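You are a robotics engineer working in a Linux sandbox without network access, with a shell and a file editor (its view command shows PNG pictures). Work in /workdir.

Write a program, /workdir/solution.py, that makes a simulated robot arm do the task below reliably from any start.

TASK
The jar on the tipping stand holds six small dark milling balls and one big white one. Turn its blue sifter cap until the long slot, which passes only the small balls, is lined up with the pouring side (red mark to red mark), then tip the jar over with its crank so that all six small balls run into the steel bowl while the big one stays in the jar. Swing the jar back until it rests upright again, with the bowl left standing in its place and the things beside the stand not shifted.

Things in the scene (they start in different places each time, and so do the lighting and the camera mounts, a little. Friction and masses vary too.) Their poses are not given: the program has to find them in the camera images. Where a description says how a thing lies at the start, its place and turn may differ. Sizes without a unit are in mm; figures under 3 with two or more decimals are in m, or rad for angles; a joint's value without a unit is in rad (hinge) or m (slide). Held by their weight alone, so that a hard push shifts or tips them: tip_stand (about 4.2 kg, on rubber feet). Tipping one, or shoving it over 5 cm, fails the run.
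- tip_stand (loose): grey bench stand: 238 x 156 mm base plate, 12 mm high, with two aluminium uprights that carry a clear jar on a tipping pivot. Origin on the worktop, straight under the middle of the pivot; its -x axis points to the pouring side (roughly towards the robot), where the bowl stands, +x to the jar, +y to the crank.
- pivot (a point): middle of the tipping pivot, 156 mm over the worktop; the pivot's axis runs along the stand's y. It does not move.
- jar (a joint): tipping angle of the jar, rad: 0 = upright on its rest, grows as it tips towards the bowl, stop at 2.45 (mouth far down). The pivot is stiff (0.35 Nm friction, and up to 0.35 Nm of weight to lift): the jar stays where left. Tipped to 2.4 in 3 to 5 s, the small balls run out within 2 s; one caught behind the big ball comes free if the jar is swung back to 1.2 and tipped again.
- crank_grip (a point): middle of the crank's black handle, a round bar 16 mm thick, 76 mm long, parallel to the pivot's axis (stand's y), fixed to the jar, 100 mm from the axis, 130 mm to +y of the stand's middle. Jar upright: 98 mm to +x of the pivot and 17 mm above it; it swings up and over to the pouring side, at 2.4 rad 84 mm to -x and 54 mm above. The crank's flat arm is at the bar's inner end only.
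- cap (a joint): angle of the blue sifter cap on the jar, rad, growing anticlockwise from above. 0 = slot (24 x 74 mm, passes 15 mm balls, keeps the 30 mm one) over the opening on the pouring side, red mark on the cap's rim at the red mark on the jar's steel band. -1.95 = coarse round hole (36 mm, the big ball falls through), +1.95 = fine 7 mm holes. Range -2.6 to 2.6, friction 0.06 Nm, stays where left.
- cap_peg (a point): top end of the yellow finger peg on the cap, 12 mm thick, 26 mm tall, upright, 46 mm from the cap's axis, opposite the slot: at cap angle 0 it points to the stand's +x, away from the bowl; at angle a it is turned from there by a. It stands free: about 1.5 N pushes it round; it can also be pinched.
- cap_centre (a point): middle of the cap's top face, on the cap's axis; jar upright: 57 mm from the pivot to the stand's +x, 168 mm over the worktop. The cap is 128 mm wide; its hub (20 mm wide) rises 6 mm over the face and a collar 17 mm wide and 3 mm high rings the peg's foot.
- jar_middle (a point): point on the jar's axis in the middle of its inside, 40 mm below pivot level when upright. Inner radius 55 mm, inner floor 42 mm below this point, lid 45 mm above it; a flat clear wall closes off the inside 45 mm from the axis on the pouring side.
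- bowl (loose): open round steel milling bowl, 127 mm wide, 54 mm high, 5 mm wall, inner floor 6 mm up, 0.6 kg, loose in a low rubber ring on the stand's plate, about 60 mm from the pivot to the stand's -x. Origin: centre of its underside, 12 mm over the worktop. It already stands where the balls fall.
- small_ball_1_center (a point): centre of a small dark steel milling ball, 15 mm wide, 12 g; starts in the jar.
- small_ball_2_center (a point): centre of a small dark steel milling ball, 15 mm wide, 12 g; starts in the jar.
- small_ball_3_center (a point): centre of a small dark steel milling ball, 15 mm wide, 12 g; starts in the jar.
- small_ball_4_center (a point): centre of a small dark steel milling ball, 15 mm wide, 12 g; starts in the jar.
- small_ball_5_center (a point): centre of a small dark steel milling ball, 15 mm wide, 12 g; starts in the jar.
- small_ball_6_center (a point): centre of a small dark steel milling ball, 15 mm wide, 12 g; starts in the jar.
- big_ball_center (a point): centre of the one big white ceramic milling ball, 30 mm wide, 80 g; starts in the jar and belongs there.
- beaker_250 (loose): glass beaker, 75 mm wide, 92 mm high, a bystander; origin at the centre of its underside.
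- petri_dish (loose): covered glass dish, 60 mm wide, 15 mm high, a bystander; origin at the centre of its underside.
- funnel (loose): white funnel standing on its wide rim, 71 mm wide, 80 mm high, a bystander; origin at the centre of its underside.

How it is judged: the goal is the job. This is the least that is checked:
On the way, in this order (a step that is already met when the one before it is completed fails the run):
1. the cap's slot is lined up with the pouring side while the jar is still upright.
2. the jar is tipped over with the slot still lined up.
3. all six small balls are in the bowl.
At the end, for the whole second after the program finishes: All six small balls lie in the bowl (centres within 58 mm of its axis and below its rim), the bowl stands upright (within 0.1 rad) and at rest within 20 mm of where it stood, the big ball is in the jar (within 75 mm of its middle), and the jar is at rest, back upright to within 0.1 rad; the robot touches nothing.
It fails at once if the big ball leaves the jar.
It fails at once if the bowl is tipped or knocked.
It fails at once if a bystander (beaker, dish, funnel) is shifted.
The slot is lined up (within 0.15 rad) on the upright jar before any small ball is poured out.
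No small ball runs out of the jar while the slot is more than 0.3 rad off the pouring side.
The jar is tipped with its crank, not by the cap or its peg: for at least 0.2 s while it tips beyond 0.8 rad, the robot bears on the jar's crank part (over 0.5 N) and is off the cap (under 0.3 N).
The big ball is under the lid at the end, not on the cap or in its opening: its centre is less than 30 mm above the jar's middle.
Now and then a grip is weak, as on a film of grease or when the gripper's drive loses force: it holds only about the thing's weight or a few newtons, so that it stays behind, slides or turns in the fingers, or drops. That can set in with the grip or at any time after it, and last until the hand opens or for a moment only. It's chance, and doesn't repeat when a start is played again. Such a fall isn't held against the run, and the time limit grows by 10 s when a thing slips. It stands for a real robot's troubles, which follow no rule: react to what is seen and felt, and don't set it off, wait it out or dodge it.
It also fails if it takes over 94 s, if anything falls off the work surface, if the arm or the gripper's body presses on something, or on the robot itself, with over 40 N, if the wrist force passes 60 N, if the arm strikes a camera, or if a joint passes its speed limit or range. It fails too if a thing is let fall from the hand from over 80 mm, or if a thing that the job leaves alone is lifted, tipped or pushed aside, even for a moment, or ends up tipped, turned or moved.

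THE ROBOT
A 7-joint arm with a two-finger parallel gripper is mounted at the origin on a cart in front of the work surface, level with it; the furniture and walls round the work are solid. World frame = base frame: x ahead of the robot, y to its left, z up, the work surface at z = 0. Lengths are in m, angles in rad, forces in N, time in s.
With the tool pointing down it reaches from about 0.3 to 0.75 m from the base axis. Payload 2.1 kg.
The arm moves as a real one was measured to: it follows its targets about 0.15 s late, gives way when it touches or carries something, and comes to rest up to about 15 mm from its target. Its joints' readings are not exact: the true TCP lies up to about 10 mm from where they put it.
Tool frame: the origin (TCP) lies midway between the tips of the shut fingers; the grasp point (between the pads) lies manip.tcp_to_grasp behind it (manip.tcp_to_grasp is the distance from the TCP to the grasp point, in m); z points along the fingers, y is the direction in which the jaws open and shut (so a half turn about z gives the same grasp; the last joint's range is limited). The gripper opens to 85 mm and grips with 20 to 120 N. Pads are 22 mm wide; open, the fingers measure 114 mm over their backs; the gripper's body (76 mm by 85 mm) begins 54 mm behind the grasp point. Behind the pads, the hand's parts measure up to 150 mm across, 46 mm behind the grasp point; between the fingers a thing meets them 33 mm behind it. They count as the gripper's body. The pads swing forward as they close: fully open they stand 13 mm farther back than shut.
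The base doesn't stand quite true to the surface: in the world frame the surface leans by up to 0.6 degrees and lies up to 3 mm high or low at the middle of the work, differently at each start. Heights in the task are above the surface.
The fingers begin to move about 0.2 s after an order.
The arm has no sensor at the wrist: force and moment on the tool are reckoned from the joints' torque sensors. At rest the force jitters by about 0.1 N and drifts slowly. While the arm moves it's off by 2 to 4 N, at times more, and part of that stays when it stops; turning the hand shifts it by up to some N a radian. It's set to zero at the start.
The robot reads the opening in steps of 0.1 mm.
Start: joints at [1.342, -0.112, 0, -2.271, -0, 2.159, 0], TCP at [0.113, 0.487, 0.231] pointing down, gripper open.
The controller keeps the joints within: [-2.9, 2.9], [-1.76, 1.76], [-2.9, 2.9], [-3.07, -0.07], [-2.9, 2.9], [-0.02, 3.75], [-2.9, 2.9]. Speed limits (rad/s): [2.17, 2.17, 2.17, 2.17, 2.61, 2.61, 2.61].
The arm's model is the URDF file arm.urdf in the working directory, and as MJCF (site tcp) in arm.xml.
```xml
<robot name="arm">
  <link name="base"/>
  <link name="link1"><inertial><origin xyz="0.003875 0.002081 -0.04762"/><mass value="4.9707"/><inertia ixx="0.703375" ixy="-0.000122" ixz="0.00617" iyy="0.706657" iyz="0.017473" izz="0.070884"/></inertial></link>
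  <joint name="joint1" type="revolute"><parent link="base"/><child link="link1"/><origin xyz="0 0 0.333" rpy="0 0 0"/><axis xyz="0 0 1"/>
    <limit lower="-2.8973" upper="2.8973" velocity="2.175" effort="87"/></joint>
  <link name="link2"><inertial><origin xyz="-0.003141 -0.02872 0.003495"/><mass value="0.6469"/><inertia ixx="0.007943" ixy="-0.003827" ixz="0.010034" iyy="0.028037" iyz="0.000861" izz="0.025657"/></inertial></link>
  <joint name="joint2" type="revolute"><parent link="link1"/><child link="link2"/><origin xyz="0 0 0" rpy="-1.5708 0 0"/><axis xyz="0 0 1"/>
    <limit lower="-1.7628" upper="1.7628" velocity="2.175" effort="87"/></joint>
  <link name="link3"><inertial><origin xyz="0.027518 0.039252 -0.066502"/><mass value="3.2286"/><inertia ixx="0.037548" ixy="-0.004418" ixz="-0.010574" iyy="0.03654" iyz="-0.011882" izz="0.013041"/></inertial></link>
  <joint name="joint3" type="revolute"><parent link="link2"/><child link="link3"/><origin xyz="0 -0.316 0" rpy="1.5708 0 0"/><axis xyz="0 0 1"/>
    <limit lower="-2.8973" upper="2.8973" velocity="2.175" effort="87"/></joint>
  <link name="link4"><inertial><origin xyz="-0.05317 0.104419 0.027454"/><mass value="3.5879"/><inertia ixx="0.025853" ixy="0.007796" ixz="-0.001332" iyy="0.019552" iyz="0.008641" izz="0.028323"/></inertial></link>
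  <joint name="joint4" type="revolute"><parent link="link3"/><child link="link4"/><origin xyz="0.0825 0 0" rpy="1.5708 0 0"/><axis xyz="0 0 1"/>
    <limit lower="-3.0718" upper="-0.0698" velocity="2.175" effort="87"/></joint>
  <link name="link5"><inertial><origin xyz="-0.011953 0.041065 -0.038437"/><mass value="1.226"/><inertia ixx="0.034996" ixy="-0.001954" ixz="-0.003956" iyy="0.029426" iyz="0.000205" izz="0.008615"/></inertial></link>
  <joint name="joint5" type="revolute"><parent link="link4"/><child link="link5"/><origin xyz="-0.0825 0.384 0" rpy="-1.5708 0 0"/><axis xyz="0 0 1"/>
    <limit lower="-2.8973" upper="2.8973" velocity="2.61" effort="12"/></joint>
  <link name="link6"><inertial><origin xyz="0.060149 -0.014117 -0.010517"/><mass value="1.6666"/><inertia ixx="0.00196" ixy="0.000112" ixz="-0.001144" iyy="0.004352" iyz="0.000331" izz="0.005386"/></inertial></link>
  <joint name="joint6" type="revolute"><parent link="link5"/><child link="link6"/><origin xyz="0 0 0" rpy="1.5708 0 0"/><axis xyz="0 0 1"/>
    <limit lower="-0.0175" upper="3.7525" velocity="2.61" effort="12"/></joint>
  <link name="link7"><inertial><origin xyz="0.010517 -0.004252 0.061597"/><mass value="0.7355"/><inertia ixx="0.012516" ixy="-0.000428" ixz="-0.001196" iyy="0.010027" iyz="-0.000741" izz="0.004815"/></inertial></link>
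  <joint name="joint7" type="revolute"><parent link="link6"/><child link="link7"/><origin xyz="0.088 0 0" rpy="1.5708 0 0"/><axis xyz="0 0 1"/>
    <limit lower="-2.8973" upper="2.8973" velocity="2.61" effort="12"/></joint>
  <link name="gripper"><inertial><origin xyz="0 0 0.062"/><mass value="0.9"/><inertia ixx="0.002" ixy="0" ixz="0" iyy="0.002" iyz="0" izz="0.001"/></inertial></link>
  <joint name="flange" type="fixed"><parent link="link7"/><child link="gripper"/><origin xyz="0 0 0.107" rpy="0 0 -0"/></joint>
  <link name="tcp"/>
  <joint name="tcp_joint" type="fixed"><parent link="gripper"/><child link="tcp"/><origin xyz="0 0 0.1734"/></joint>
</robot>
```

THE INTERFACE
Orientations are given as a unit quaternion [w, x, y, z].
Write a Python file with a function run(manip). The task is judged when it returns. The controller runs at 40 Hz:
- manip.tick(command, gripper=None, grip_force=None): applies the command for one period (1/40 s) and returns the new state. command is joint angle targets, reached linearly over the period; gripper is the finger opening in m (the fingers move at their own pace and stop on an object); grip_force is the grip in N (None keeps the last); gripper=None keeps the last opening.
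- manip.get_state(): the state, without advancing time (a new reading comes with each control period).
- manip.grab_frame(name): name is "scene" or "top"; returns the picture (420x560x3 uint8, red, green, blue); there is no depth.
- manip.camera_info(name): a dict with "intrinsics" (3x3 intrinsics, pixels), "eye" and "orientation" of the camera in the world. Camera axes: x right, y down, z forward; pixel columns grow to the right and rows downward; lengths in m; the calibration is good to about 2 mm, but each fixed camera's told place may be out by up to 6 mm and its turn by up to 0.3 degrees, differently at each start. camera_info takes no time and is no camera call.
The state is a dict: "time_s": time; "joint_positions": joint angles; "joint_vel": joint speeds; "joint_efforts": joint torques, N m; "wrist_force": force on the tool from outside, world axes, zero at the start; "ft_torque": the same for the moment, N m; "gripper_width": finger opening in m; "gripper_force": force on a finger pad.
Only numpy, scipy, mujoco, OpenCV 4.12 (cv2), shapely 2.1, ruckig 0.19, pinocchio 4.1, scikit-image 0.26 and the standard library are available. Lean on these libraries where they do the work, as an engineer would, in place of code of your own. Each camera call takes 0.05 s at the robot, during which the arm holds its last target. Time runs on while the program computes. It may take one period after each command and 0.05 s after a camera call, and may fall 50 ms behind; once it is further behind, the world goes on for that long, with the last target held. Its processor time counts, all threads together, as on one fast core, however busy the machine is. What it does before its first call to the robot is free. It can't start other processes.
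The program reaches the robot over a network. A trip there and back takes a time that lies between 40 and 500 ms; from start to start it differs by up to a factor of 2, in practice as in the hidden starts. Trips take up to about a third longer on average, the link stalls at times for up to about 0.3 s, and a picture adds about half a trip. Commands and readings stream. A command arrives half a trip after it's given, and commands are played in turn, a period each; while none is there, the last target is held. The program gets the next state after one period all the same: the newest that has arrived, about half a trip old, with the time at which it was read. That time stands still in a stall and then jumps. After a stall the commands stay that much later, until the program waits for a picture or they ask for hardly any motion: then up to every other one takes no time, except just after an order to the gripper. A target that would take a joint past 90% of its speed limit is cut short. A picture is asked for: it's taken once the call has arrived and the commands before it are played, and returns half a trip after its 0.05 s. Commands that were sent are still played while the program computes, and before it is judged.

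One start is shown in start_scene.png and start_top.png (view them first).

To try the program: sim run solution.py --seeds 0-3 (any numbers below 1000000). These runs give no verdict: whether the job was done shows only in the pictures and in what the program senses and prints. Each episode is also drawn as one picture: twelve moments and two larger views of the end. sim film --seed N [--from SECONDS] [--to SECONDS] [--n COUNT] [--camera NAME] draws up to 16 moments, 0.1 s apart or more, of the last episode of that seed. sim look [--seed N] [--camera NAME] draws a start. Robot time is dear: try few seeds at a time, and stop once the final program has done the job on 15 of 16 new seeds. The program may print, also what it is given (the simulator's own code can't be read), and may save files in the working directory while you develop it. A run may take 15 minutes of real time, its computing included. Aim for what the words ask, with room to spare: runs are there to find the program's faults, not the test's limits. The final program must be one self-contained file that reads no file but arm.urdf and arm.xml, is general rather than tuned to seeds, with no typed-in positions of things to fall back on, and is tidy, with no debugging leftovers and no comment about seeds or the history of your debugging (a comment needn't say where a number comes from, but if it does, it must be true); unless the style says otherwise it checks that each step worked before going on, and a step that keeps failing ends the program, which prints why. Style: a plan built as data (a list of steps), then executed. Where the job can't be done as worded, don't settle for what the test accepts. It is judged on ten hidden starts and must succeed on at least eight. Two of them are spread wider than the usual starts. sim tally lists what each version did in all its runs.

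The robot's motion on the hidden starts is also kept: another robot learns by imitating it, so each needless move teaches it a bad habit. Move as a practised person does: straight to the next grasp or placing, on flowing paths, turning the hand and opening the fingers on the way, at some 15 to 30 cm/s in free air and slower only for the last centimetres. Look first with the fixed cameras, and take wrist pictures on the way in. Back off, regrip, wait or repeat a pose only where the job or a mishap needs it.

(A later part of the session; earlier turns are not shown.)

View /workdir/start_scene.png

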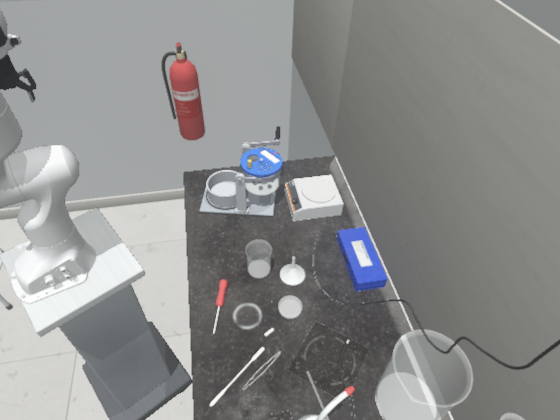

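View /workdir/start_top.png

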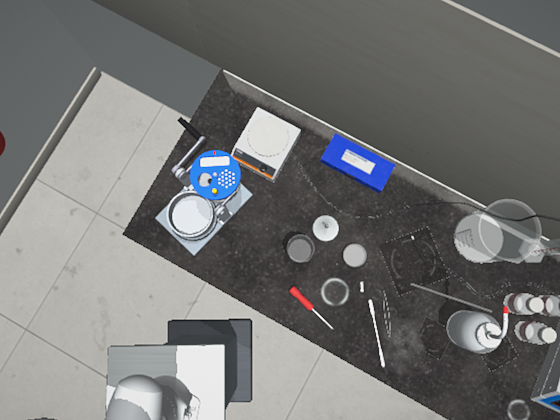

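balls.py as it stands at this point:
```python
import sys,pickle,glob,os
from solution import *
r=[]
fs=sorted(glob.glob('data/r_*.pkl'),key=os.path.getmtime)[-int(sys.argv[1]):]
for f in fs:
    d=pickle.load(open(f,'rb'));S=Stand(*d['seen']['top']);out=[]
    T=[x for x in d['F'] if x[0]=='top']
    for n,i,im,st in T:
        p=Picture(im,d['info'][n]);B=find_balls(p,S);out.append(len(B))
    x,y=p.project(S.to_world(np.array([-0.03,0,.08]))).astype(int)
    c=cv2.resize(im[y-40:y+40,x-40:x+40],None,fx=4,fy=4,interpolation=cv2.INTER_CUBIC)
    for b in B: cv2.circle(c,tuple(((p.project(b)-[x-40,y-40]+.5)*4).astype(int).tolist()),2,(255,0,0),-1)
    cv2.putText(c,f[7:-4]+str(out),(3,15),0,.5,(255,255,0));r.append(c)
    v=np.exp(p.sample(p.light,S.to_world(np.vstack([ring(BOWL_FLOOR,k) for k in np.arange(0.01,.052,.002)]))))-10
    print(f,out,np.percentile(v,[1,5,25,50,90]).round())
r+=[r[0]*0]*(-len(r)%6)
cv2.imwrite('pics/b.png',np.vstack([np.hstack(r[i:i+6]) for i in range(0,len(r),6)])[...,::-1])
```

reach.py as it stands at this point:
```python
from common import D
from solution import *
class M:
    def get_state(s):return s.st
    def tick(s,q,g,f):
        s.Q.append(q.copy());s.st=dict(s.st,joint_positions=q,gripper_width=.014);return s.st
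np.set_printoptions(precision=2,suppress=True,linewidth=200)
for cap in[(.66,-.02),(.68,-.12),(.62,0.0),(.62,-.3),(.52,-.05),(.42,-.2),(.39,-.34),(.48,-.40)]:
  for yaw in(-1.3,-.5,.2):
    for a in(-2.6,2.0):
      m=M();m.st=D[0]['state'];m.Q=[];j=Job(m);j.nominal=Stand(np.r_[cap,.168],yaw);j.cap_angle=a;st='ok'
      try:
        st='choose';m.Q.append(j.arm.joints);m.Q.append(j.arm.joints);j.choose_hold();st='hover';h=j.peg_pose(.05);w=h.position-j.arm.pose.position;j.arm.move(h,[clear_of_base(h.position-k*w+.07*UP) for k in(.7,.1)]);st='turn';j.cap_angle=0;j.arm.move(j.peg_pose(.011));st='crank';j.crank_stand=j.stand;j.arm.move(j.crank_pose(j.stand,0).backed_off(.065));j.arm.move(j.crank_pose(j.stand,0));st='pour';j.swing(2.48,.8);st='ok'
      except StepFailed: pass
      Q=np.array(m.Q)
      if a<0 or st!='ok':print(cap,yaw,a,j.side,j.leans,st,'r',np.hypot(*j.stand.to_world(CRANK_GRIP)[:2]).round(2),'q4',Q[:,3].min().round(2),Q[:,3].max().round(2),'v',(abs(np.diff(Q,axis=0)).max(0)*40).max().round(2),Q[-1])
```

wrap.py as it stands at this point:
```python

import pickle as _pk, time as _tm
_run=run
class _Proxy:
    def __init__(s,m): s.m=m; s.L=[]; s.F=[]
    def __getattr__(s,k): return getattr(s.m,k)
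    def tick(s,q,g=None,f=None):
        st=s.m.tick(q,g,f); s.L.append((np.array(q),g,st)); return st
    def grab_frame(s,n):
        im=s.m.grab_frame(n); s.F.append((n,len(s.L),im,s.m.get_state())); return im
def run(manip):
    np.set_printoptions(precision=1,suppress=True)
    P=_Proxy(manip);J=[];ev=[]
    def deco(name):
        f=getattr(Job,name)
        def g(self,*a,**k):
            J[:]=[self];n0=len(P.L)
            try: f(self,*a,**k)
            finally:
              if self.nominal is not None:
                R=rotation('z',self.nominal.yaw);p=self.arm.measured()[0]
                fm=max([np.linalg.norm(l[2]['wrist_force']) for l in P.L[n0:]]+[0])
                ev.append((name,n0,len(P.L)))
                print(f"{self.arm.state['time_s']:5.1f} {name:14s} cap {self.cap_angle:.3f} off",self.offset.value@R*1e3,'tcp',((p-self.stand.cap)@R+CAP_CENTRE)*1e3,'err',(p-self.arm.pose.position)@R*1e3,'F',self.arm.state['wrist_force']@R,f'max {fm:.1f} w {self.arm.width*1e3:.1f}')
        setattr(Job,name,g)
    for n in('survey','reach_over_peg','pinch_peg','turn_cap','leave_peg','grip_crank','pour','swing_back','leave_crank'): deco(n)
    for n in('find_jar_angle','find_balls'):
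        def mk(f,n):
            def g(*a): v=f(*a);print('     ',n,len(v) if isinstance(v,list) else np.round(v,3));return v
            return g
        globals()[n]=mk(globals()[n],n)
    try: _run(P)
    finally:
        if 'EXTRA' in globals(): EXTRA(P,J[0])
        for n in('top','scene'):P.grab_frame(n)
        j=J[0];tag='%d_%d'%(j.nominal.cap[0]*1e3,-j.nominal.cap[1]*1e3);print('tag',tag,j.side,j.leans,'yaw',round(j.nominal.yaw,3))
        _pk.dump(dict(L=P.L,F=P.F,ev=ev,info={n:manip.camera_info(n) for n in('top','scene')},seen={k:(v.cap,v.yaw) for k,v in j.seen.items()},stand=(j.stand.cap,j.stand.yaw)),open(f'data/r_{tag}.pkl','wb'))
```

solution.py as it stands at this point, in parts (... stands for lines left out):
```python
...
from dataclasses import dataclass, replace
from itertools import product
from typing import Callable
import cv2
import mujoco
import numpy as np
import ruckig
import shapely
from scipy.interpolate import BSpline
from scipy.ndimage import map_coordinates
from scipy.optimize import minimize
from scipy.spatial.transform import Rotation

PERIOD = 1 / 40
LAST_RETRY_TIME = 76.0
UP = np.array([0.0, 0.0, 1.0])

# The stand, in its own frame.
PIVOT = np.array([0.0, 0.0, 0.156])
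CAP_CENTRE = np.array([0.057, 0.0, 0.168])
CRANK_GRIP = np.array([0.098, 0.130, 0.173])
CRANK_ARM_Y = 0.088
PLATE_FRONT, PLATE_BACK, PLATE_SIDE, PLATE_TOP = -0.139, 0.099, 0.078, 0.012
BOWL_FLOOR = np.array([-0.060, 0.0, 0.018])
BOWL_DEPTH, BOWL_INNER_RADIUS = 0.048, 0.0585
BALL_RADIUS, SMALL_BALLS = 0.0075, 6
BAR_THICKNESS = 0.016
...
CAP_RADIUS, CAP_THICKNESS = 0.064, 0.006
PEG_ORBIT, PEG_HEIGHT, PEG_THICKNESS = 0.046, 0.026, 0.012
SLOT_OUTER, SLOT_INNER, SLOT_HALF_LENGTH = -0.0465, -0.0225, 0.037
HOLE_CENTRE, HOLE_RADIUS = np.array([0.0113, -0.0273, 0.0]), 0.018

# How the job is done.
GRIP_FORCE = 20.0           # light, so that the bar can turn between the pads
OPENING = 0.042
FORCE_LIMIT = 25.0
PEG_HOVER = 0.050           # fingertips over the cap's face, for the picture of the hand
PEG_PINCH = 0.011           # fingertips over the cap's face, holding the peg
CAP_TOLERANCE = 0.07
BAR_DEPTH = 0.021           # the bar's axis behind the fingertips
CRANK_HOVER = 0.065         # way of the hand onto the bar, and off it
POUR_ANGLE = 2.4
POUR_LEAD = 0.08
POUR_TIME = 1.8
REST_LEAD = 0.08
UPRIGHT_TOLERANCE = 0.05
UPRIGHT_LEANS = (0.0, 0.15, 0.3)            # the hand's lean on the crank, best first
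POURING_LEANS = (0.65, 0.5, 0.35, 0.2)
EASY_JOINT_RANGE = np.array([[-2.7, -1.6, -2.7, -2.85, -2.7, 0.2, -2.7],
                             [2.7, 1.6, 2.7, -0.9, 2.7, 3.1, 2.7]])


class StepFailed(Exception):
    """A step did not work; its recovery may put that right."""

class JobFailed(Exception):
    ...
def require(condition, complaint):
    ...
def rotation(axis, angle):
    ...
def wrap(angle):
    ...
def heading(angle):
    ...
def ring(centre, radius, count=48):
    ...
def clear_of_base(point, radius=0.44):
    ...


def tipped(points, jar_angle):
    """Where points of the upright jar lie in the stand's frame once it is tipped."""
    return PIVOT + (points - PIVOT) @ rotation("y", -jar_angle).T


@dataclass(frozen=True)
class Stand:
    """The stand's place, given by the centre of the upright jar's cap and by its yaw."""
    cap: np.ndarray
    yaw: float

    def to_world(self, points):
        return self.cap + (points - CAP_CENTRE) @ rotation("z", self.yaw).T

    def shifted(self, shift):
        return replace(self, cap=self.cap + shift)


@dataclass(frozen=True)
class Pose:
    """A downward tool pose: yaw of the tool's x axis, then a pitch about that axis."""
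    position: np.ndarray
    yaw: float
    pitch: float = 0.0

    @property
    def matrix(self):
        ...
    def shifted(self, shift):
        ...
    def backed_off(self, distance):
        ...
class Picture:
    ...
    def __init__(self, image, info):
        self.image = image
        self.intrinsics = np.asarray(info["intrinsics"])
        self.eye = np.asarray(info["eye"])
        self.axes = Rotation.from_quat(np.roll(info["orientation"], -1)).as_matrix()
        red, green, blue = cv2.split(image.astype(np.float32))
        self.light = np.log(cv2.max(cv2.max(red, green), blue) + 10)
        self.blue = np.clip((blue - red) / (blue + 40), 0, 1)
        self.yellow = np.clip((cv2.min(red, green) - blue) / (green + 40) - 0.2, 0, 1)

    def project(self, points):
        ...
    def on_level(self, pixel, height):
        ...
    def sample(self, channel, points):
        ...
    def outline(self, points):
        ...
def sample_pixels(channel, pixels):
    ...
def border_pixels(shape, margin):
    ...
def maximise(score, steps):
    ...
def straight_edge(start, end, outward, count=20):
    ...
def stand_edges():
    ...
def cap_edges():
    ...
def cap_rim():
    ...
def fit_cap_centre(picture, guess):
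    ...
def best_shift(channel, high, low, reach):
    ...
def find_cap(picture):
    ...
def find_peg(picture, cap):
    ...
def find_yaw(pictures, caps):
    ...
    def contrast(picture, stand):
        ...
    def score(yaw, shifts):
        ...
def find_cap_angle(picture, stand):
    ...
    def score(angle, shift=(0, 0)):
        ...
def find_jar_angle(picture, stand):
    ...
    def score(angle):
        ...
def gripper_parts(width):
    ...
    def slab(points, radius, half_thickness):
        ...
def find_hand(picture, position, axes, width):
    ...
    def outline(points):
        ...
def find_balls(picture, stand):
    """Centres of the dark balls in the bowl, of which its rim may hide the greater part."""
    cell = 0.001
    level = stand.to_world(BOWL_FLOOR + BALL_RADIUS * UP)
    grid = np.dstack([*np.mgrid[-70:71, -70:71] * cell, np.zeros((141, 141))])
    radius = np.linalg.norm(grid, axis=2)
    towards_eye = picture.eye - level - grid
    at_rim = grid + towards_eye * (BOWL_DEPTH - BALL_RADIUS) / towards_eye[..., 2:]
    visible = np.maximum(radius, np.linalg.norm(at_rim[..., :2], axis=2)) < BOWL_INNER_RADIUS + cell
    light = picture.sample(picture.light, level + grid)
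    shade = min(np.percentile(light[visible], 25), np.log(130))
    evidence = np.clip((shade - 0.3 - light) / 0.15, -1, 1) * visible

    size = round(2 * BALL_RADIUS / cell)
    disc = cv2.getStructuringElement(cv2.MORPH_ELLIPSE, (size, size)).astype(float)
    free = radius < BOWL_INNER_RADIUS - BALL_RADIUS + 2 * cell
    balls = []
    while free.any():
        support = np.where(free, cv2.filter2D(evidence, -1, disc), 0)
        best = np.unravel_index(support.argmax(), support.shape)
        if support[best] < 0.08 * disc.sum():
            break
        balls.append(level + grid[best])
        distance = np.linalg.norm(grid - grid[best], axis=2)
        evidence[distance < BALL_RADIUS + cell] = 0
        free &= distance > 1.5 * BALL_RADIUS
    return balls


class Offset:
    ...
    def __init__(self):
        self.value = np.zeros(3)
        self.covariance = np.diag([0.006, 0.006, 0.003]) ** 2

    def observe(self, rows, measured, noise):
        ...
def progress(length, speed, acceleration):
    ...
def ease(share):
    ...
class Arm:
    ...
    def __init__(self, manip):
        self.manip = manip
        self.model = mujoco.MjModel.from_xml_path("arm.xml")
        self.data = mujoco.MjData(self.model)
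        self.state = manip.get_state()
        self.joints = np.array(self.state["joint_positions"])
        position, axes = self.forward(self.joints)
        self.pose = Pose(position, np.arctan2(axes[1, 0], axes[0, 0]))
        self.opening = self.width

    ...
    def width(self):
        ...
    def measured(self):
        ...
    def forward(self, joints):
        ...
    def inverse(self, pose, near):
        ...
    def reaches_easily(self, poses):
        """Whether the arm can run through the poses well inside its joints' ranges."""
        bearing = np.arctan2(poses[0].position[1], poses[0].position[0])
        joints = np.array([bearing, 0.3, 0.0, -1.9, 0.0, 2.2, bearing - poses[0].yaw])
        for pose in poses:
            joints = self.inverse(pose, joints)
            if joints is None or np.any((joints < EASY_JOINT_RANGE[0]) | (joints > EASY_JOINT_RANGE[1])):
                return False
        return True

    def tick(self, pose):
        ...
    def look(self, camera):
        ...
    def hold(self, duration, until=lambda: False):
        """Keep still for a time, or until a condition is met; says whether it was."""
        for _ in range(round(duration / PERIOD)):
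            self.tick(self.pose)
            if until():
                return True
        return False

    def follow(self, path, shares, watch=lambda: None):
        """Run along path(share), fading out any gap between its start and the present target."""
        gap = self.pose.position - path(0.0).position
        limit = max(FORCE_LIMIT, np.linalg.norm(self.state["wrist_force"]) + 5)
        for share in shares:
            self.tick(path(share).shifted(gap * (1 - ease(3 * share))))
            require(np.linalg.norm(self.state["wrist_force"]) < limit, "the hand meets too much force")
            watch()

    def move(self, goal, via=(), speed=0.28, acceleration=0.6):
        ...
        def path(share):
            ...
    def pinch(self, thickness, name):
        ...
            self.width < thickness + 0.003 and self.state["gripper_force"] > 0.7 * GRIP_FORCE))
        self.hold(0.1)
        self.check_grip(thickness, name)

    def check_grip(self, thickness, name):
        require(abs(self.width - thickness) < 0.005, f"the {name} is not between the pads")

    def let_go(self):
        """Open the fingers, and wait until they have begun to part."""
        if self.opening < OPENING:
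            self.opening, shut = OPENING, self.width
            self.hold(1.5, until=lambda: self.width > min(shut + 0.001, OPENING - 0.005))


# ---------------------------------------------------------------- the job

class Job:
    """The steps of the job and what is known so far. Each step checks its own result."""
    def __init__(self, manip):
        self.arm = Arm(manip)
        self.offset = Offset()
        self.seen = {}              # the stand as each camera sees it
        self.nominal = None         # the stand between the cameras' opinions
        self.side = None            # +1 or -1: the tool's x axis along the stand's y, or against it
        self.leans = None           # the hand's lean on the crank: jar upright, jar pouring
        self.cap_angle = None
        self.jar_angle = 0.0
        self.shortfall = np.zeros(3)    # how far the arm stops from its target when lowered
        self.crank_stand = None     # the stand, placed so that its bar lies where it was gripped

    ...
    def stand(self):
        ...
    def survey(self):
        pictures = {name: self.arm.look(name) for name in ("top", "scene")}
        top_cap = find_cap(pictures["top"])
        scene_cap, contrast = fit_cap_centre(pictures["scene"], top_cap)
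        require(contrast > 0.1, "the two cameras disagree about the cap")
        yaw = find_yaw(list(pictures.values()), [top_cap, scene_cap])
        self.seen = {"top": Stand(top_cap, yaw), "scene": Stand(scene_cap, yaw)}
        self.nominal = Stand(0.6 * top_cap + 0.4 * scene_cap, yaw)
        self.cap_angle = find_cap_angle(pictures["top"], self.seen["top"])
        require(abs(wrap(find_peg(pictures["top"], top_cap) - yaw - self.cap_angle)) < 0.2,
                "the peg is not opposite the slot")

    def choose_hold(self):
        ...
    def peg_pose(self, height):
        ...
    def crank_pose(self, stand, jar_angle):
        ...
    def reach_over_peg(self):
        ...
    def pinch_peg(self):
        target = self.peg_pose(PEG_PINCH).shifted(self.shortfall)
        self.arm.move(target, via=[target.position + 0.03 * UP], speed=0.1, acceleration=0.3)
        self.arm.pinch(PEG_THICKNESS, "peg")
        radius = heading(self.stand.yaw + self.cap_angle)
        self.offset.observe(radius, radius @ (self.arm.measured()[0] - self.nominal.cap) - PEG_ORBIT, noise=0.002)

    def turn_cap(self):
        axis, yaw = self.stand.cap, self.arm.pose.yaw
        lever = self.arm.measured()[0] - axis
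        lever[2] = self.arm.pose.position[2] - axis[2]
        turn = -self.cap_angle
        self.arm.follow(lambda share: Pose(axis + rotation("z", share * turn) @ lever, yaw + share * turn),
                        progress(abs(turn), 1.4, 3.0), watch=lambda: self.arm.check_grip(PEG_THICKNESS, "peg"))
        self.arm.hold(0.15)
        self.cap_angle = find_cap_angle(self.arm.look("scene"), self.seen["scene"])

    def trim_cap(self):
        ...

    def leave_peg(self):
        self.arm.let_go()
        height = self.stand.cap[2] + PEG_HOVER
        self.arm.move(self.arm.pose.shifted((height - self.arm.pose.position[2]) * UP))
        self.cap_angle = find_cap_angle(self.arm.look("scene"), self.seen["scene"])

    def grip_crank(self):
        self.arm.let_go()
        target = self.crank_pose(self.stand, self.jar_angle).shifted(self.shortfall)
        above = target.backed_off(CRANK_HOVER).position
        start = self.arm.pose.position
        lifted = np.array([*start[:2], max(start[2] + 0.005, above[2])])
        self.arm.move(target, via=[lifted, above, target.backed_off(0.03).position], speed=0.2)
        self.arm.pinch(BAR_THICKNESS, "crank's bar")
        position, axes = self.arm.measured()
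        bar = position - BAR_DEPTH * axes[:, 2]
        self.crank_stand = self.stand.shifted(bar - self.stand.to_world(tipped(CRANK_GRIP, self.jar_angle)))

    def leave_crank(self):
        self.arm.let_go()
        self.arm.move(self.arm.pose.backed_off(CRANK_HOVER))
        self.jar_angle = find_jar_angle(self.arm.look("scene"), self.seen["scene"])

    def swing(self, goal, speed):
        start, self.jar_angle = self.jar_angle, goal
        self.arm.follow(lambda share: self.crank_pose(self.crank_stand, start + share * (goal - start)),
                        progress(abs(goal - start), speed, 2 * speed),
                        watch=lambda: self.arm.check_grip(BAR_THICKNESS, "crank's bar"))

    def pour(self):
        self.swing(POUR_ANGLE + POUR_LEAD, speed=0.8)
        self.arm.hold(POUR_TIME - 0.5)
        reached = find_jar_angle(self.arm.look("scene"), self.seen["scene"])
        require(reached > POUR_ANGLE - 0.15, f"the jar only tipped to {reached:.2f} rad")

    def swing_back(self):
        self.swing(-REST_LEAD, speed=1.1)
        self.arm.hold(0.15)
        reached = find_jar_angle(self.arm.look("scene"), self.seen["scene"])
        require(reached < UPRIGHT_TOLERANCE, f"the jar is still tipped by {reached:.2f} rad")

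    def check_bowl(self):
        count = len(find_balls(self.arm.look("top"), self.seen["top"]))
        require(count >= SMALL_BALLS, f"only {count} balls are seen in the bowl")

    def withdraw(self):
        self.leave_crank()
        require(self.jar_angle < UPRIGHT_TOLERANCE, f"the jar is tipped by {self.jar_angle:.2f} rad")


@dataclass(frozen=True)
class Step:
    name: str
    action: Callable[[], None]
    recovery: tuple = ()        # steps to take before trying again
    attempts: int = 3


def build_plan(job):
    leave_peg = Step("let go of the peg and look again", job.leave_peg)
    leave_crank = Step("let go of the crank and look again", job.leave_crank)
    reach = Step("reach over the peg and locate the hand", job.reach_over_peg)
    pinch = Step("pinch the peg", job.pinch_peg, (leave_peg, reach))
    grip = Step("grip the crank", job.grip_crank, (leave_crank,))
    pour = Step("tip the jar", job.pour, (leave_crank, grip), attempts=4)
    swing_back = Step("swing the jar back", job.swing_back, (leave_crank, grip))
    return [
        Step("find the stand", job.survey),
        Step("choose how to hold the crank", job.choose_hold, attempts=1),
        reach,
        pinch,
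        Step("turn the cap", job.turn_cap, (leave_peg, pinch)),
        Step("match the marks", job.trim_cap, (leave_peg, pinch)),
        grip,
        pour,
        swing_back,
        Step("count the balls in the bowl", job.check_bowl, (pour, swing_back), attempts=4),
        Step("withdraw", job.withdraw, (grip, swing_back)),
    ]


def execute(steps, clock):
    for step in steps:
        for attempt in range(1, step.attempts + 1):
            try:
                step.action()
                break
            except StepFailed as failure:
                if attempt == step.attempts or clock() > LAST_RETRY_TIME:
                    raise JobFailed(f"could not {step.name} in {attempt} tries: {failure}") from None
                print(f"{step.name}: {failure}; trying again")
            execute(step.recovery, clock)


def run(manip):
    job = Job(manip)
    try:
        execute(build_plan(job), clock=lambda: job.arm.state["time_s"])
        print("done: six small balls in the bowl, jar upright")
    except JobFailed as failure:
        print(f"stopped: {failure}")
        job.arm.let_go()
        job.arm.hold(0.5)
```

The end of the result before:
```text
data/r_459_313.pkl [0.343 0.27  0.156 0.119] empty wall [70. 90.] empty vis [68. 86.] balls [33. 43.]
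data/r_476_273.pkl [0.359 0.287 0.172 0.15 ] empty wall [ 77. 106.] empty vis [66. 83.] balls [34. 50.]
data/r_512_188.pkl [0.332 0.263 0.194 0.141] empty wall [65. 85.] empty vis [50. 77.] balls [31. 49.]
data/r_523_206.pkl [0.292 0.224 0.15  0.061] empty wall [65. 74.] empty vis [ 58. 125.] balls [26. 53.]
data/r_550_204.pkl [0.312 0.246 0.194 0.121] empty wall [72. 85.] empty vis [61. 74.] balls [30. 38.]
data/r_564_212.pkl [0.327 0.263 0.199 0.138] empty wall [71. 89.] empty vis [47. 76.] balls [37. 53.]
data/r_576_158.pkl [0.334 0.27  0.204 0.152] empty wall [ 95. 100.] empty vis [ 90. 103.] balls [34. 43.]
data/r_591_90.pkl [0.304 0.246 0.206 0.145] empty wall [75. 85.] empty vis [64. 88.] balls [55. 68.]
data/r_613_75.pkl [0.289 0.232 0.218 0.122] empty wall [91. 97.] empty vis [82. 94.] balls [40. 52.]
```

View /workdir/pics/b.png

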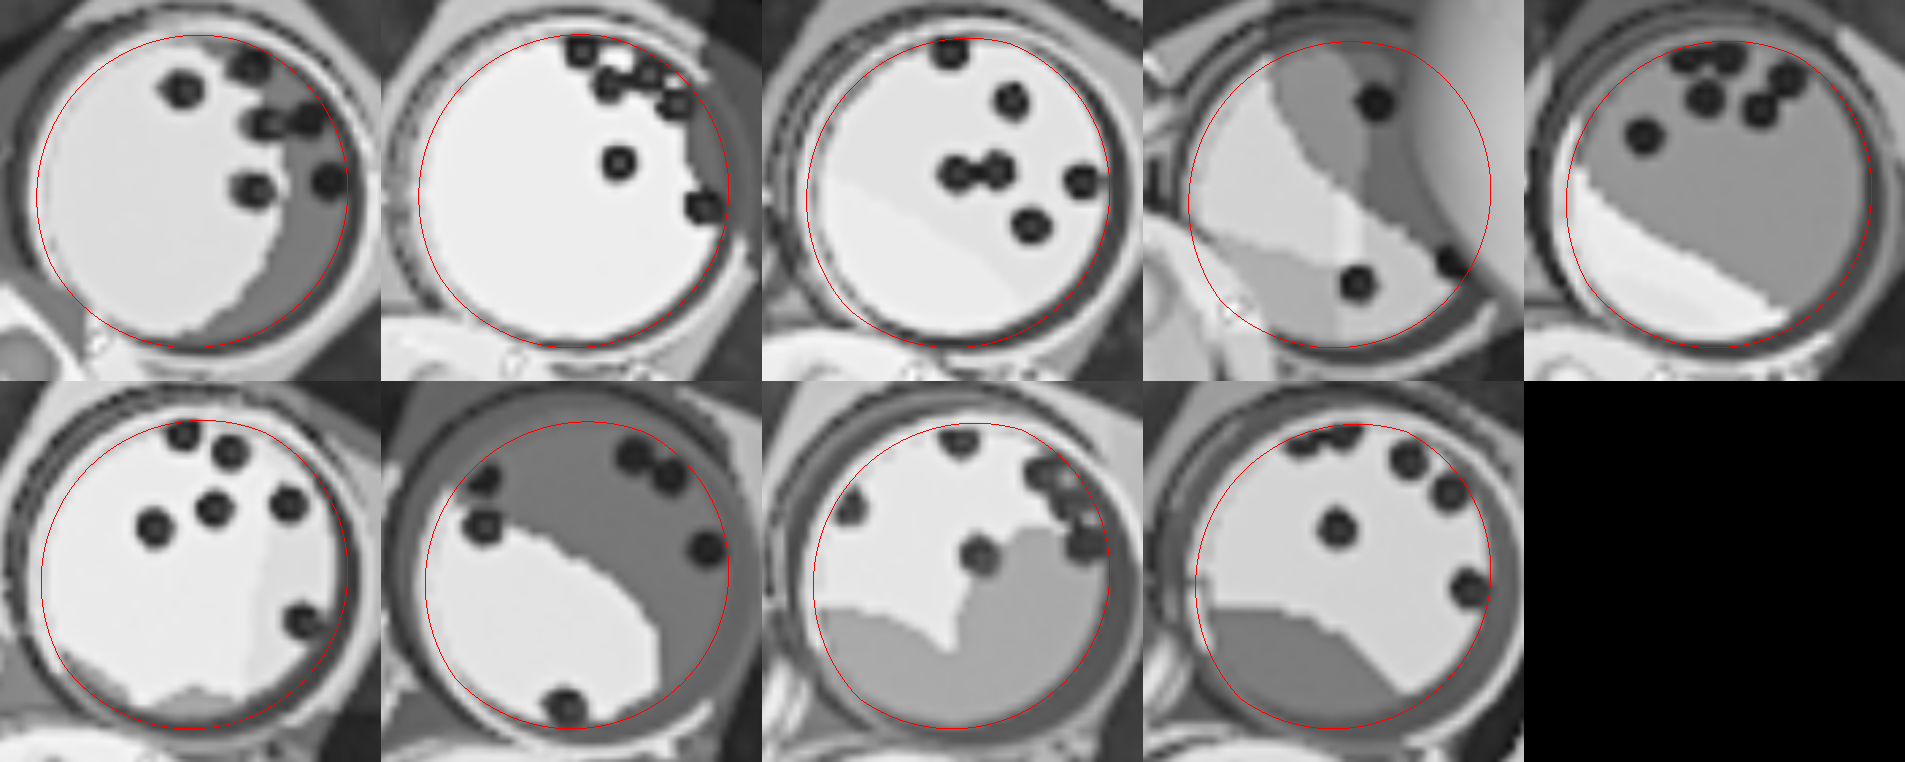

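```bash
cd /workdir; python3 - <<'E'
s=open('solution.py').read()
def rep(a,b):
    global s
    assert s.count(a)==1,a
    s=s.replace(a,b)
def between(a,b,new):
    global s
    i=s.index(a);j=s.index(b,i);s=s[:i]+new+s[j:]
between("    visible = np.maximum(radius","    size = round",'''    visible = ((radius < BOWL_INNER_RADIUS - 3 * cell)
               & (np.linalg.norm(at_rim[..., :2], axis=2) < BOWL_INNER_RADIUS + cell))
    brightness = picture.sample(picture.brightness, level + grid)
    darkest = np.percentile(brightness[visible], 0.5)
    if darkest > 80:
        return []
    evidence = np.clip((darkest + 45 - brightness) / 15, -0.3, 1) * visible

''')
rep("BALL_RADIUS + 2 * cell","BALL_RADIUS + 3 * cell")
rep("0.08 * disc.sum()","0.07 * disc.sum()")
rep("        self.light = np.log(cv2.max(cv2.max(red, green), blue) + 10)\n","        self.brightness = cv2.max(cv2.max(red, green), blue)\n        self.light = np.log(self.brightness + 10)\n")
rep("        self.image = image\n","")
rep("LAST_RETRY_TIME = 76.0","LAST_RETRY_TIME = 70.0")
rep("CAP_TOLERANCE = 0.07\n","""TURN_SHARE = 0.975          # in a long turn the cap runs a little ahead of the hand
TRIM_LEAD = 0.035           # a short turn loses this much to the arm's friction
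CAP_TOLERANCE = 0.08
""")
rep("POUR_LEAD = 0.08\nPOUR_TIME = 1.8\nREST_LEAD = 0.08\n","""POUR_LEAD = 0.08            # the arm gives way, so the swing is aimed this much further
POUR_WAIT = 1.3
ROCK_ANGLE = 1.2
REST_LEAD = 0.02
ROLL_LOSS = 0.025           # share of a swing that is lost as the bar rolls on the pads
""")
rep("(0.65, 0.5, 0.35, 0.2)","(0.65, 0.5, 0.35, 0.2, 0.05)")
rep("-2.85, -2.7, 0.2","-2.9, -2.7, 0.2")
rep("        self.value = np.zeros(3)\n        self.covariance = np.diag([0.006, 0.006, 0.003]) ** 2",
    "        self.value = np.array([0.0, -0.005, 0.0])     # about its mean in trial runs\n        self.covariance = np.diag([0.006, 0.006, 0.0025]) ** 2")
rep("def ring(",'''def bearing(point):
    return np.arctan2(point[1], point[0])


def ring(''')
rep('''        bearing = np.arctan2(poses[0].position[1], poses[0].position[0])
        joints = np.array([bearing, 0.3, 0.0, -1.9, 0.0, 2.2, bearing - poses[0].yaw])''','''        base = bearing(poses[0].position)
        joints = np.array([base, 0.3, 0.0, -1.9, 0.0, 2.2, base - poses[0].yaw])''')
rep("Pose(position, np.arctan2(axes[1, 0], axes[0, 0]))","Pose(position, bearing(axes[:, 0]))")
between('''        """Keep still for a time''',"    def follow",'''        """Keep still for a time, or until a condition is met."""
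        for _ in range(round(duration / PERIOD)):
            self.tick(self.pose)
            if until():
                return

''')
between("    def let_go(self)","\n\n# ------",'''    def let_go(self):
        """Open the fingers, and give them time to part."""
        if self.opening < OPENING:
            self.opening = OPENING
            self.hold(0.3)
''')
between("    def turn_cap(self)","    def grip_crank",'''    def turn_peg(self, turn):
        """Carry the peg round the cap's axis, turning the hand with it, and look at the result."""
        axis, yaw = self.stand.cap, self.arm.pose.yaw
        lever = self.arm.measured()[0] - axis
        lever[2] = self.arm.pose.position[2] - axis[2]
        self.arm.follow(lambda share: Pose(axis + rotation("z", share * turn) @ lever, yaw + share * turn),
                        progress(abs(turn), 1.4, 3.0), watch=lambda: self.arm.check_grip(PEG_THICKNESS, "peg"))
        self.arm.hold(0.15)
        self.look_at_cap()

    def line_up_slot(self):
        self.turn_peg(-TURN_SHARE * self.cap_angle)
        for _ in range(2):
            if abs(self.cap_angle) > CAP_TOLERANCE:
                self.turn_peg(-self.cap_angle - np.sign(self.cap_angle) * TRIM_LEAD)
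        require(abs(self.cap_angle) <= CAP_TOLERANCE, f"the slot is {self.cap_angle:.2f} rad off")

    def leave_peg(self):
        self.arm.let_go()
        height = self.stand.cap[2] + PEG_HOVER
        self.arm.move(self.arm.pose.shifted((height - self.arm.pose.position[2]) * UP))

    def look_at_cap(self):
        self.cap_angle = find_cap_angle(self.arm.look("scene"), self.seen["scene"])

''')
between("    def leave_crank(self)","    def swing(self",'''    def leave_crank(self):
        self.arm.let_go()
        self.arm.move(self.arm.pose.backed_off(CRANK_HOVER))

    def look_at_jar(self):
        self.jar_angle = find_jar_angle(self.arm.look("scene"), self.seen["scene"]) - self.upright_reading

''')
between("    def pour(self)","\n\n@dataclass(frozen=True)\nclass Step",'''    def pour(self):
        self.swing(POUR_ANGLE + POUR_LEAD, speed=0.8)
        self.arm.hold(POUR_WAIT)
        reached = find_jar_angle(self.arm.look("scene"), self.seen["scene"])
        require(reached > POUR_ANGLE - 0.15, f"the jar only tipped to {reached:.2f} rad")

    def rock_back(self):
        self.swing(ROCK_ANGLE, speed=1.1)

    def set_upright(self):
        """Swing the jar onto its rest, let go and draw the arm out of the top camera's view of the bowl."""
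        self.swing(-REST_LEAD - ROLL_LOSS * self.jar_angle, speed=1.1)
        self.arm.let_go()
        clear = self.arm.pose.backed_off(CRANK_HOVER)
        aside = max(0.0, self.clear_bearing - bearing(clear.position))
        self.arm.move(replace(clear, position=rotation("z", aside) @ clear.position + 0.015 * UP),
                      via=[clear.position, clear.position + 0.01 * UP])
        self.look_at_jar()
        require(self.jar_angle < UPRIGHT_TOLERANCE, f"the jar is still tipped by {self.jar_angle:.2f} rad")

    def check_bowl(self):
        count = len(find_balls(self.arm.look("top"), self.seen["top"]))
        require(count >= SMALL_BALLS, f"only {count} balls are seen in the bowl")
''')
rep('''        require(abs(wrap(find_peg(pictures["top"], top_cap) - yaw - self.cap_angle)) < 0.2,
                "the peg is not opposite the slot")
''','''        require(abs(wrap(find_peg(top, top_cap) - yaw - self.cap_angle)) < 0.2, "the peg is not opposite the slot")
        self.upright_reading = find_jar_angle(scene, self.seen["scene"])
        sight_line = top.on_level(top.project(self.seen["top"].to_world(BOWL_FLOOR)), FOREARM_HEIGHT)
        self.clear_bearing = bearing(sight_line) + FOREARM_BERTH
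''')
rep('pictures = {name: self.arm.look(name) for name in ("top", "scene")}','top, scene = self.arm.look("top"), self.arm.look("scene")')
s=s.replace('pictures["top"]','top').replace('pictures["scene"]','scene').replace('list(pictures.values())','[top, scene]')
rep("        self.shortfall = np.zeros(3)","        self.upright_reading = 0.0  # the angle that the scene camera reads on the upright jar\n        self.clear_bearing = None   # from here leftwards the arm does not hide the bowl\n        self.shortfall = np.zeros(3)")
rep("UPRIGHT_LEANS =","FOREARM_HEIGHT, FOREARM_BERTH = 0.6, 0.36   # for keeping the forearm off a line of sight (m, rad)\nUPRIGHT_LEANS =")
between("def build_plan","\n\ndef execute",'''def build_plan(job):
    off_peg = (Step("let go of the peg", job.leave_peg), Step("find the cap's angle", job.look_at_cap))
    off_crank = (Step("let go of the crank", job.leave_crank), Step("find the jar's angle", job.look_at_jar))
    reach = Step("reach over the peg and locate the hand", job.reach_over_peg)
    pinch = Step("pinch the peg", job.pinch_peg, (*off_peg, reach))
    grip = Step("grip the crank", job.grip_crank, off_crank)
    pour = Step("tip the jar", job.pour, (*off_crank, grip), attempts=4)
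    rock = Step("rock the jar back", job.rock_back, (*off_crank, grip))
    set_upright = Step("set the jar upright", job.set_upright, (*off_crank, grip))
    return [
        Step("find the stand", job.survey),
        Step("choose how to hold the crank", job.choose_hold, attempts=1),
        reach,
        pinch,
        Step("line up the slot", job.line_up_slot, (*off_peg, pinch)),
        grip,
        pour,
        set_upright,
        Step("find six balls in the bowl", job.check_bowl, (grip, pour, rock, pour, set_upright)),
    ]
''')
rep('''        self.arm.let_go()
        self.arm.move(self.arm.pose.backed_off(CRANK_HOVER))
''','''        self.arm.let_go()
        if self.at_crank:
            self.arm.move(self.arm.pose.backed_off(CRANK_HOVER))
            self.at_crank = False
''')
rep('''        self.arm.move(target, via=[lifted''','''        self.at_crank = True
        self.arm.move(target, via=[lifted''')
rep('''UP])
        self.look_at_jar()''','''UP])
        self.at_crank = False
        self.look_at_jar()''')
rep("        self.crank_stand = None ","        self.at_crank = False\n        self.crank_stand = None ")
rep('''        job.arm.hold(0.5)\n''','')
open('solution.py','w').write(s)
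w=open('wrap.py').read().replace("'turn_cap'","'turn_peg'").replace("'swing_back'","'set_upright'")
open('wrap.py','w').write(w)
E
python3 balls.py 9; python3 reach.py | grep -v ' ok '; cat solution.py wrap.py > dev.py; sim run dev.py --seeds 7,9-13
```

```text
data/r_613_75.pkl [0, 6, 6] [ 43.  75. 155. 210. 213.]
data/r_576_158.pkl [0, 6, 6] [ 40.  77. 120. 172. 228.]
data/r_459_313.pkl [0, 6, 6] [ 39.  70. 210. 221. 223.]
data/r_476_273.pkl [0, 6, 6] [ 39.  77. 237. 237. 239.]
data/r_564_212.pkl [0, 6, 6] [ 38.  61. 223. 234. 237.]
data/r_512_188.pkl [0, 6, 6] [ 34.  55. 225. 227. 236.]
data/r_591_90.pkl [0, 6, 6, 6, 6, 6] [ 62.  82. 170. 212. 231.]
data/r_550_204.pkl [0, 6, 6] [ 33.  49. 150. 150. 229.]
data/r_523_206.pkl [0, 3, 3, 3, 3, 3] [ 30.  97. 135. 174. 212.]
(0.68, -0.12) -1.3 -2.6 -1 (0.3, 0.05) choose r 0.83 q4 -2.27 -2.27 v 0.0 [ 1.34 -0.11  0.   -2.27 -0.    2.16  0.  ]
(0.68, -0.12) -1.3 2.0 -1 (0.3, 0.05) choose r 0.83 q4 -2.27 -2.27 v 0.0 [ 1.34 -0.11  0.   -2.27 -0.    2.16  0.  ]
(0.42, -0.2) 0.2 -2.6 -1 (0.3, 0.05) choose r 0.44 q4 -2.27 -2.27 v 0.0 [ 1.34 -0.11  0.   -2.27 -0.    2.16  0.  ]
(0.42, -0.2) 0.2 2.0 -1 (0.3, 0.05) choose r 0.44 q4 -2.27 -2.27 v 0.0 [ 1.34 -0.11  0.   -2.27 -0.    2.16  0.  ]
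seed 7: ran (26.04 s, 0.09 s of it while the program computed)
  peaks (forces smoothed over 0.04 s; joint_speed as a share of its limit): {'wrist_N': 12.01, 'joint_speed': 0.53}
  printed:
          find_jar_angle -0.04
      0.8 survey         cap -1.628 off [ 4.5 -2.2  0. ] tcp [-750.5  -63.   230.9] err [-0.  0.  0.] F [-0.3  0.1  0.1] max 0.0 w 85.3
      5.1 reach_over_peg cap -1.628 off [3.3 2.3 0.9] tcp [ 52.9 -55.1 215.4] err [-2.6 -4.7 -1.7] F [ 1.3 -3.7  1.9] max 4.7 w 42.0
      7.0 pinch_peg      cap -1.628 off [ 5.3 -2.7  3.9] tcp [ 54.9 -48.5 174.7] err [ -0.1 -12.2  -3. ] F [  2.4 -10.7   3.2] max 15.1 w 11.1
      9.4 turn_peg       cap 0.023 off [ 5.3 -2.7  3.9] tcp [105.3  -4.8 175.4] err [-0.3 -3.5 -2.3] F [ 1.  -3.4 -1.9] max 11.3 w 11.0
     12.5 grip_crank     cap 0.023 off [ 5.3 -2.7  3.9] tcp [101.1 130.3 152.7] err [ 0.5 -4.4 -1. ] F [ 3.4 -2.  -0.6] max 9.2 w 15.2
          find_jar_angle 2.45
     18.0 pour           cap 0.023 off [ 5.3 -2.7  3.9] tcp [-71.2 133.4 192.5] err [0.3 3.  5.4] F [1.5 2.4 4.3] max 14.6 w 15.2
          find_jar_angle -0.03
     23.3 set_upright    cap 0.023 off [ 5.3 -2.7  3.9] tcp [ -9.6 214.9 222.2] err [-0.1  0.2 -2.5] F [ 2.2 -0.9 -0.5] max 9.3 w 42.0
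          find_balls 6
    done: six small balls in the bowl, jar upright
    tag 523_206 1 (0.0, 0.65) yaw -1.117
seed 9: ran (26.01 s, 0.11 s of it while the program computed)
  peaks (forces smoothed over 0.04 s; joint_speed as a share of its limit): {'wrist_N': 13.37, 'joint_speed': 0.53}
  printed:
          find_jar_angle 0.01
      0.7 survey         cap -2.273 off [ 2.2 -4.5  0. ] tcp [-654.9  486.9  230.9] err [ 0. -0. -0.] F [-0.2 -0.3 -0. ] max 0.0 w 85.3
      5.3 reach_over_peg cap -2.273 off [ 1.4 -7.8 -0.6] tcp [ 23.1 -33.7 217.1] err [-4.9 -1.9 -1.5] F [-5.3 -2.5 -1.2] max 6.2 w 42.0
      7.2 pinch_peg      cap -2.273 off [  0.5 -10.5   1.2] tcp [ 26.5 -36.5 177. ] err [-6.6 -6.1 -1.8] F [-6.  -5.9  1. ] max 15.3 w 11.0
     10.0 turn_peg       cap 0.041 off [  0.5 -10.5   1.2] tcp [103.3  -1.9 177.2] err [-1.2  0.4 -1.5] F [-0.3 -2.9 -2.2] max 9.3 w 11.0
     12.9 grip_crank     cap 0.041 off [  0.5 -10.5   1.2] tcp [100.3 130.3 150.4] err [-2.6 -1.7 -3.1] F [-0.6 -1.4 -1.9] max 5.1 w 15.2
          find_jar_angle 2.43
     18.4 pour           cap 0.041 off [  0.5 -10.5   1.2] tcp [-73.8 136.3 187.3] err [0.9 5.9 4.3] F [3.2 2.2 2.8] max 13.5 w 15.2
          find_jar_angle 0.01
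     23.2 set_upright    cap 0.041 off [  0.5 -10.5   1.2] tcp [ 99.9 152.5 221.7] err [ 2.1  0.2 -0.6] F [-0.  -1.3 -1.4] max 12.8 w 42.0
          find_balls 6
    done: six small balls in the bowl, jar upright
    tag 540_257 1 (0.0, 0.5) yaw -0.453
seed 10: ran (25.48 s, 0.1 s of it while the program computed)
  peaks (forces smoothed over 0.04 s; joint_speed as a share of its limit): {'wrist_N': 11.43, 'joint_speed': 0.53}
  printed:
          find_jar_angle -0.03
      0.7 survey         cap -1.619 off [ 4.3 -2.6  0. ] tcp [-753.7   21.2  230.9] err [0. 0. 0.] F [ 0.  -0.  -0.1] max 0.0 w 85.3
      5.0 reach_over_peg cap -1.619 off [ 6.1 -2.8 -0.2] tcp [ 49.9 -50.1 216.5] err [-3.1 -4.3 -1.7] F [-0.8  1.1 -1.2] max 4.0 w 42.0
      6.9 pinch_peg      cap -1.619 off [ 7.4 -7.   2.4] tcp [ 55.5 -48.1 175.9] err [ -1.1 -10.7  -2.2] F [ 0.1 -4.4  2.9] max 11.9 w 11.1
      9.3 turn_peg       cap -0.004 off [ 7.4 -7.   2.4] tcp [104.4  -4.2 176.1] err [-0.7 -3.  -2. ] F [ 1.1 -2.2 -2.2] max 6.1 w 11.0
     12.1 grip_crank     cap -0.004 off [ 7.4 -7.   2.4] tcp [100.  130.6 152.3] err [-1.1 -3.7 -1.4] F [-0.   0.7  0.6] max 5.8 w 15.2
          find_jar_angle 2.44
     17.6 pour           cap -0.004 off [ 7.4 -7.   2.4] tcp [-72.2 133.9 192. ] err [0.4 3.  5.3] F [1.2 3.1 2.6] max 11.7 w 15.2
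          find_jar_angle -0.01
     22.8 set_upright    cap -0.004 off [ 7.4 -7.   2.4] tcp [ 14.5 212.6 222.1] err [ 0.3  0.3 -2.2] F [ 0.1 -0.3 -0.4] max 10.3 w 42.0
          find_balls 6
    done: six small balls in the bowl, jar upright
    tag 520_210 1 (0.0, 0.65) yaw -1.019
seed 11: ran (26.69 s, 0.09 s of it while the program computed)
  peaks (forces smoothed over 0.04 s; joint_speed as a share of its limit): {'wrist_N': 13.13, 'joint_speed': 0.54}
  printed:
          find_jar_angle 0.0
      0.8 survey         cap -2.213 off [ 3.7 -3.4  0. ] tcp [-759.   290.5  230.9] err [-0.  0.  0.] F [ 0.2 -0.3  0.2] max 0.0 w 85.3
      5.4 reach_over_peg cap -2.213 off [7.  1.4 0.7] tcp [ 21.6 -44.3 215.5] err [-4.5 -2.6 -1.8] F [-2.4  0.9  0.4] max 5.3 w 42.0
      7.4 pinch_peg      cap -2.213 off [7.  1.8 0.4] tcp [ 30.1 -36.9 180.7] err [-3.9 -2.2 -0.4] F [-3.4  2.6  1. ] max 6.6 w 10.6
     10.2 turn_peg       cap -0.056 off [7.  1.8 0.4] tcp [103.7  -2.9 181.6] err [ 1.1 -1.   0.5] F [-0.6 -3.5  3.1] max 6.1 w 10.6
     13.1 grip_crank     cap -0.056 off [7.  1.8 0.4] tcp [100.5 130.8 151.3] err [-2.  -1.7 -2.5] F [-1.3  0.1 -0.8] max 4.5 w 15.2
          find_jar_angle 2.38
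     18.7 pour           cap -0.056 off [7.  1.8 0.4] tcp [-71.2 135.8 192.4] err [0.7 4.8 6.7] F [-1.2  1.2  3.5] max 14.9 w 15.2
          find_jar_angle -0.01
     23.8 set_upright    cap -0.056 off [7.  1.8 0.4] tcp [ 71.6 195.9 222.1] err [ 1.6  0.7 -1.2] F [-1.  -0.9  0.9] max 15.5 w 42.0
          find_balls 6
    done: six small balls in the bowl, jar upright
    tag 457_303 1 (0.0, 0.65) yaw -0.82
seed 12: ran (24.78 s, 0.09 s of it while the program computed)
  peaks (forces smoothed over 0.04 s; joint_speed as a share of its limit): {'wrist_N': 12.73, 'joint_speed': 0.53}
  printed:
          find_jar_angle 0.0
      0.6 survey         cap -2.074 off [ 2.5 -4.3  0. ] tcp [-669.1  374.8  230.9] err [ 0.  0. -0.] F [-0.2 -0.2 -0.3] max 0.0 w 85.3
      4.9 reach_over_peg cap -2.074 off [ 4.3 -2.9  0.3] tcp [ 28.4 -44.4 216.1] err [-4.7 -2.8 -1.6] F [-2.1  0.8 -0.6] max 4.6 w 42.0
      6.7 pinch_peg      cap -2.074 off [ 3.7 -6.2  2.2] tcp [ 34.9 -42.1 176.9] err [-5.2 -7.8 -1.8] F [-2.4 -3.5  3.5] max 13.3 w 11.0
      9.3 turn_peg       cap 0.008 off [ 3.7 -6.2  2.2] tcp [102.9  -1.  178. ] err [-1.7  0.4 -0.6] F [-1.2 -2.1  2.1] max 6.4 w 11.0
     12.1 grip_crank     cap 0.008 off [ 3.7 -6.2  2.2] tcp [ 99.2 131.  150.7] err [-3.5 -1.8 -2.9] F [-5.5 -0.8  3.3] max 8.5 w 15.3
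          find_jar_angle 2.41
     17.6 pour           cap 0.008 off [ 3.7 -6.2  2.2] tcp [-71.5 135.5 191.6] err [1.6 4.3 6.5] F [-0.7  3.8  4.9] max 12.4 w 15.2
          find_jar_angle 0.0
     22.3 set_upright    cap 0.008 off [ 3.7 -6.2  2.2] tcp [ 96.7 149.9 221.9] err [ 2.2  0.2 -0.7] F [-2.9 -1.3 -0.3] max 16.5 w 42.0
          find_balls 6
    done: six small balls in the bowl, jar upright
    tag 548_199 1 (0.0, 0.65) yaw -0.532
seed 13: ran (24.73 s, 0.1 s of it while the program computed)
  peaks (forces smoothed over 0.04 s; joint_speed as a share of its limit): {'wrist_N': 12.51, 'joint_speed': 0.54}
  printed:
          find_jar_angle 0.0
      0.6 survey         cap -2.227 off [ 1.9 -4.6  0. ] tcp [-610.3  371.   230.9] err [ 0. -0. -0.] F [0.  0.1 0.1] max 0.0 w 85.3
      4.6 reach_over_peg cap -2.227 off [ 2.4 -6.1 -0.3] tcp [ 23.6 -38.2 216.7] err [-4.8 -3.3 -1.6] F [4.1 4.3 1.3] max 7.1 w 42.0
      6.4 pinch_peg      cap -2.227 off [ 1.8 -8.1  0.7] tcp [ 29.2 -37.7 178. ] err [-5.2 -6.4 -1.6] F [3.4 1.3 3.3] max 9.1 w 11.0
      9.1 turn_peg       cap -0.010 off [ 1.8 -8.1  0.7] tcp [103.6  -2.3 178.2] err [-0.1 -0.6 -1.3] F [ 1.9  0.4 -0.1] max 7.7 w 11.0
     11.9 grip_crank     cap -0.010 off [ 1.8 -8.1  0.7] tcp [ 99.8 130.7 150.9] err [-3.1 -2.6 -2.7] F [ 0.5  0.2 -0.6] max 5.7 w 15.2
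          find_jar_angle 2.4
     17.3 pour           cap -0.010 off [ 1.8 -8.1  0.7] tcp [-71.  135.1 191.6] err [1.7 4.1 6.3] F [0.9 6.5 2.6] max 13.4 w 15.2
          find_jar_angle 0.0
     22.2 set_upright    cap -0.010 off [ 1.8 -8.1  0.7] tcp [105.2 130.  219. ] err [ 3.1 -1.  -3.8] F [3.3 2.4 1.3] max 13.5 w 42.0
          find_balls 6
    done: six small balls in the bowl, jar upright
    tag 590_104 1 (0.0, 0.65) yaw -0.388
seed 7 drawn, picture: /workdir/pics/film_26_7.png
seed 9 drawn, picture: /workdir/pics/film_26_9.png
seed 10 drawn, picture: /workdir/pics/film_26_10.png
seed 11 drawn, picture: /workdir/pics/film_26_11.png
seed 12 drawn, picture: /workdir/pics/film_26_12.png
seed 13 drawn, picture: /workdir/pics/film_26_13.png
6 run
```

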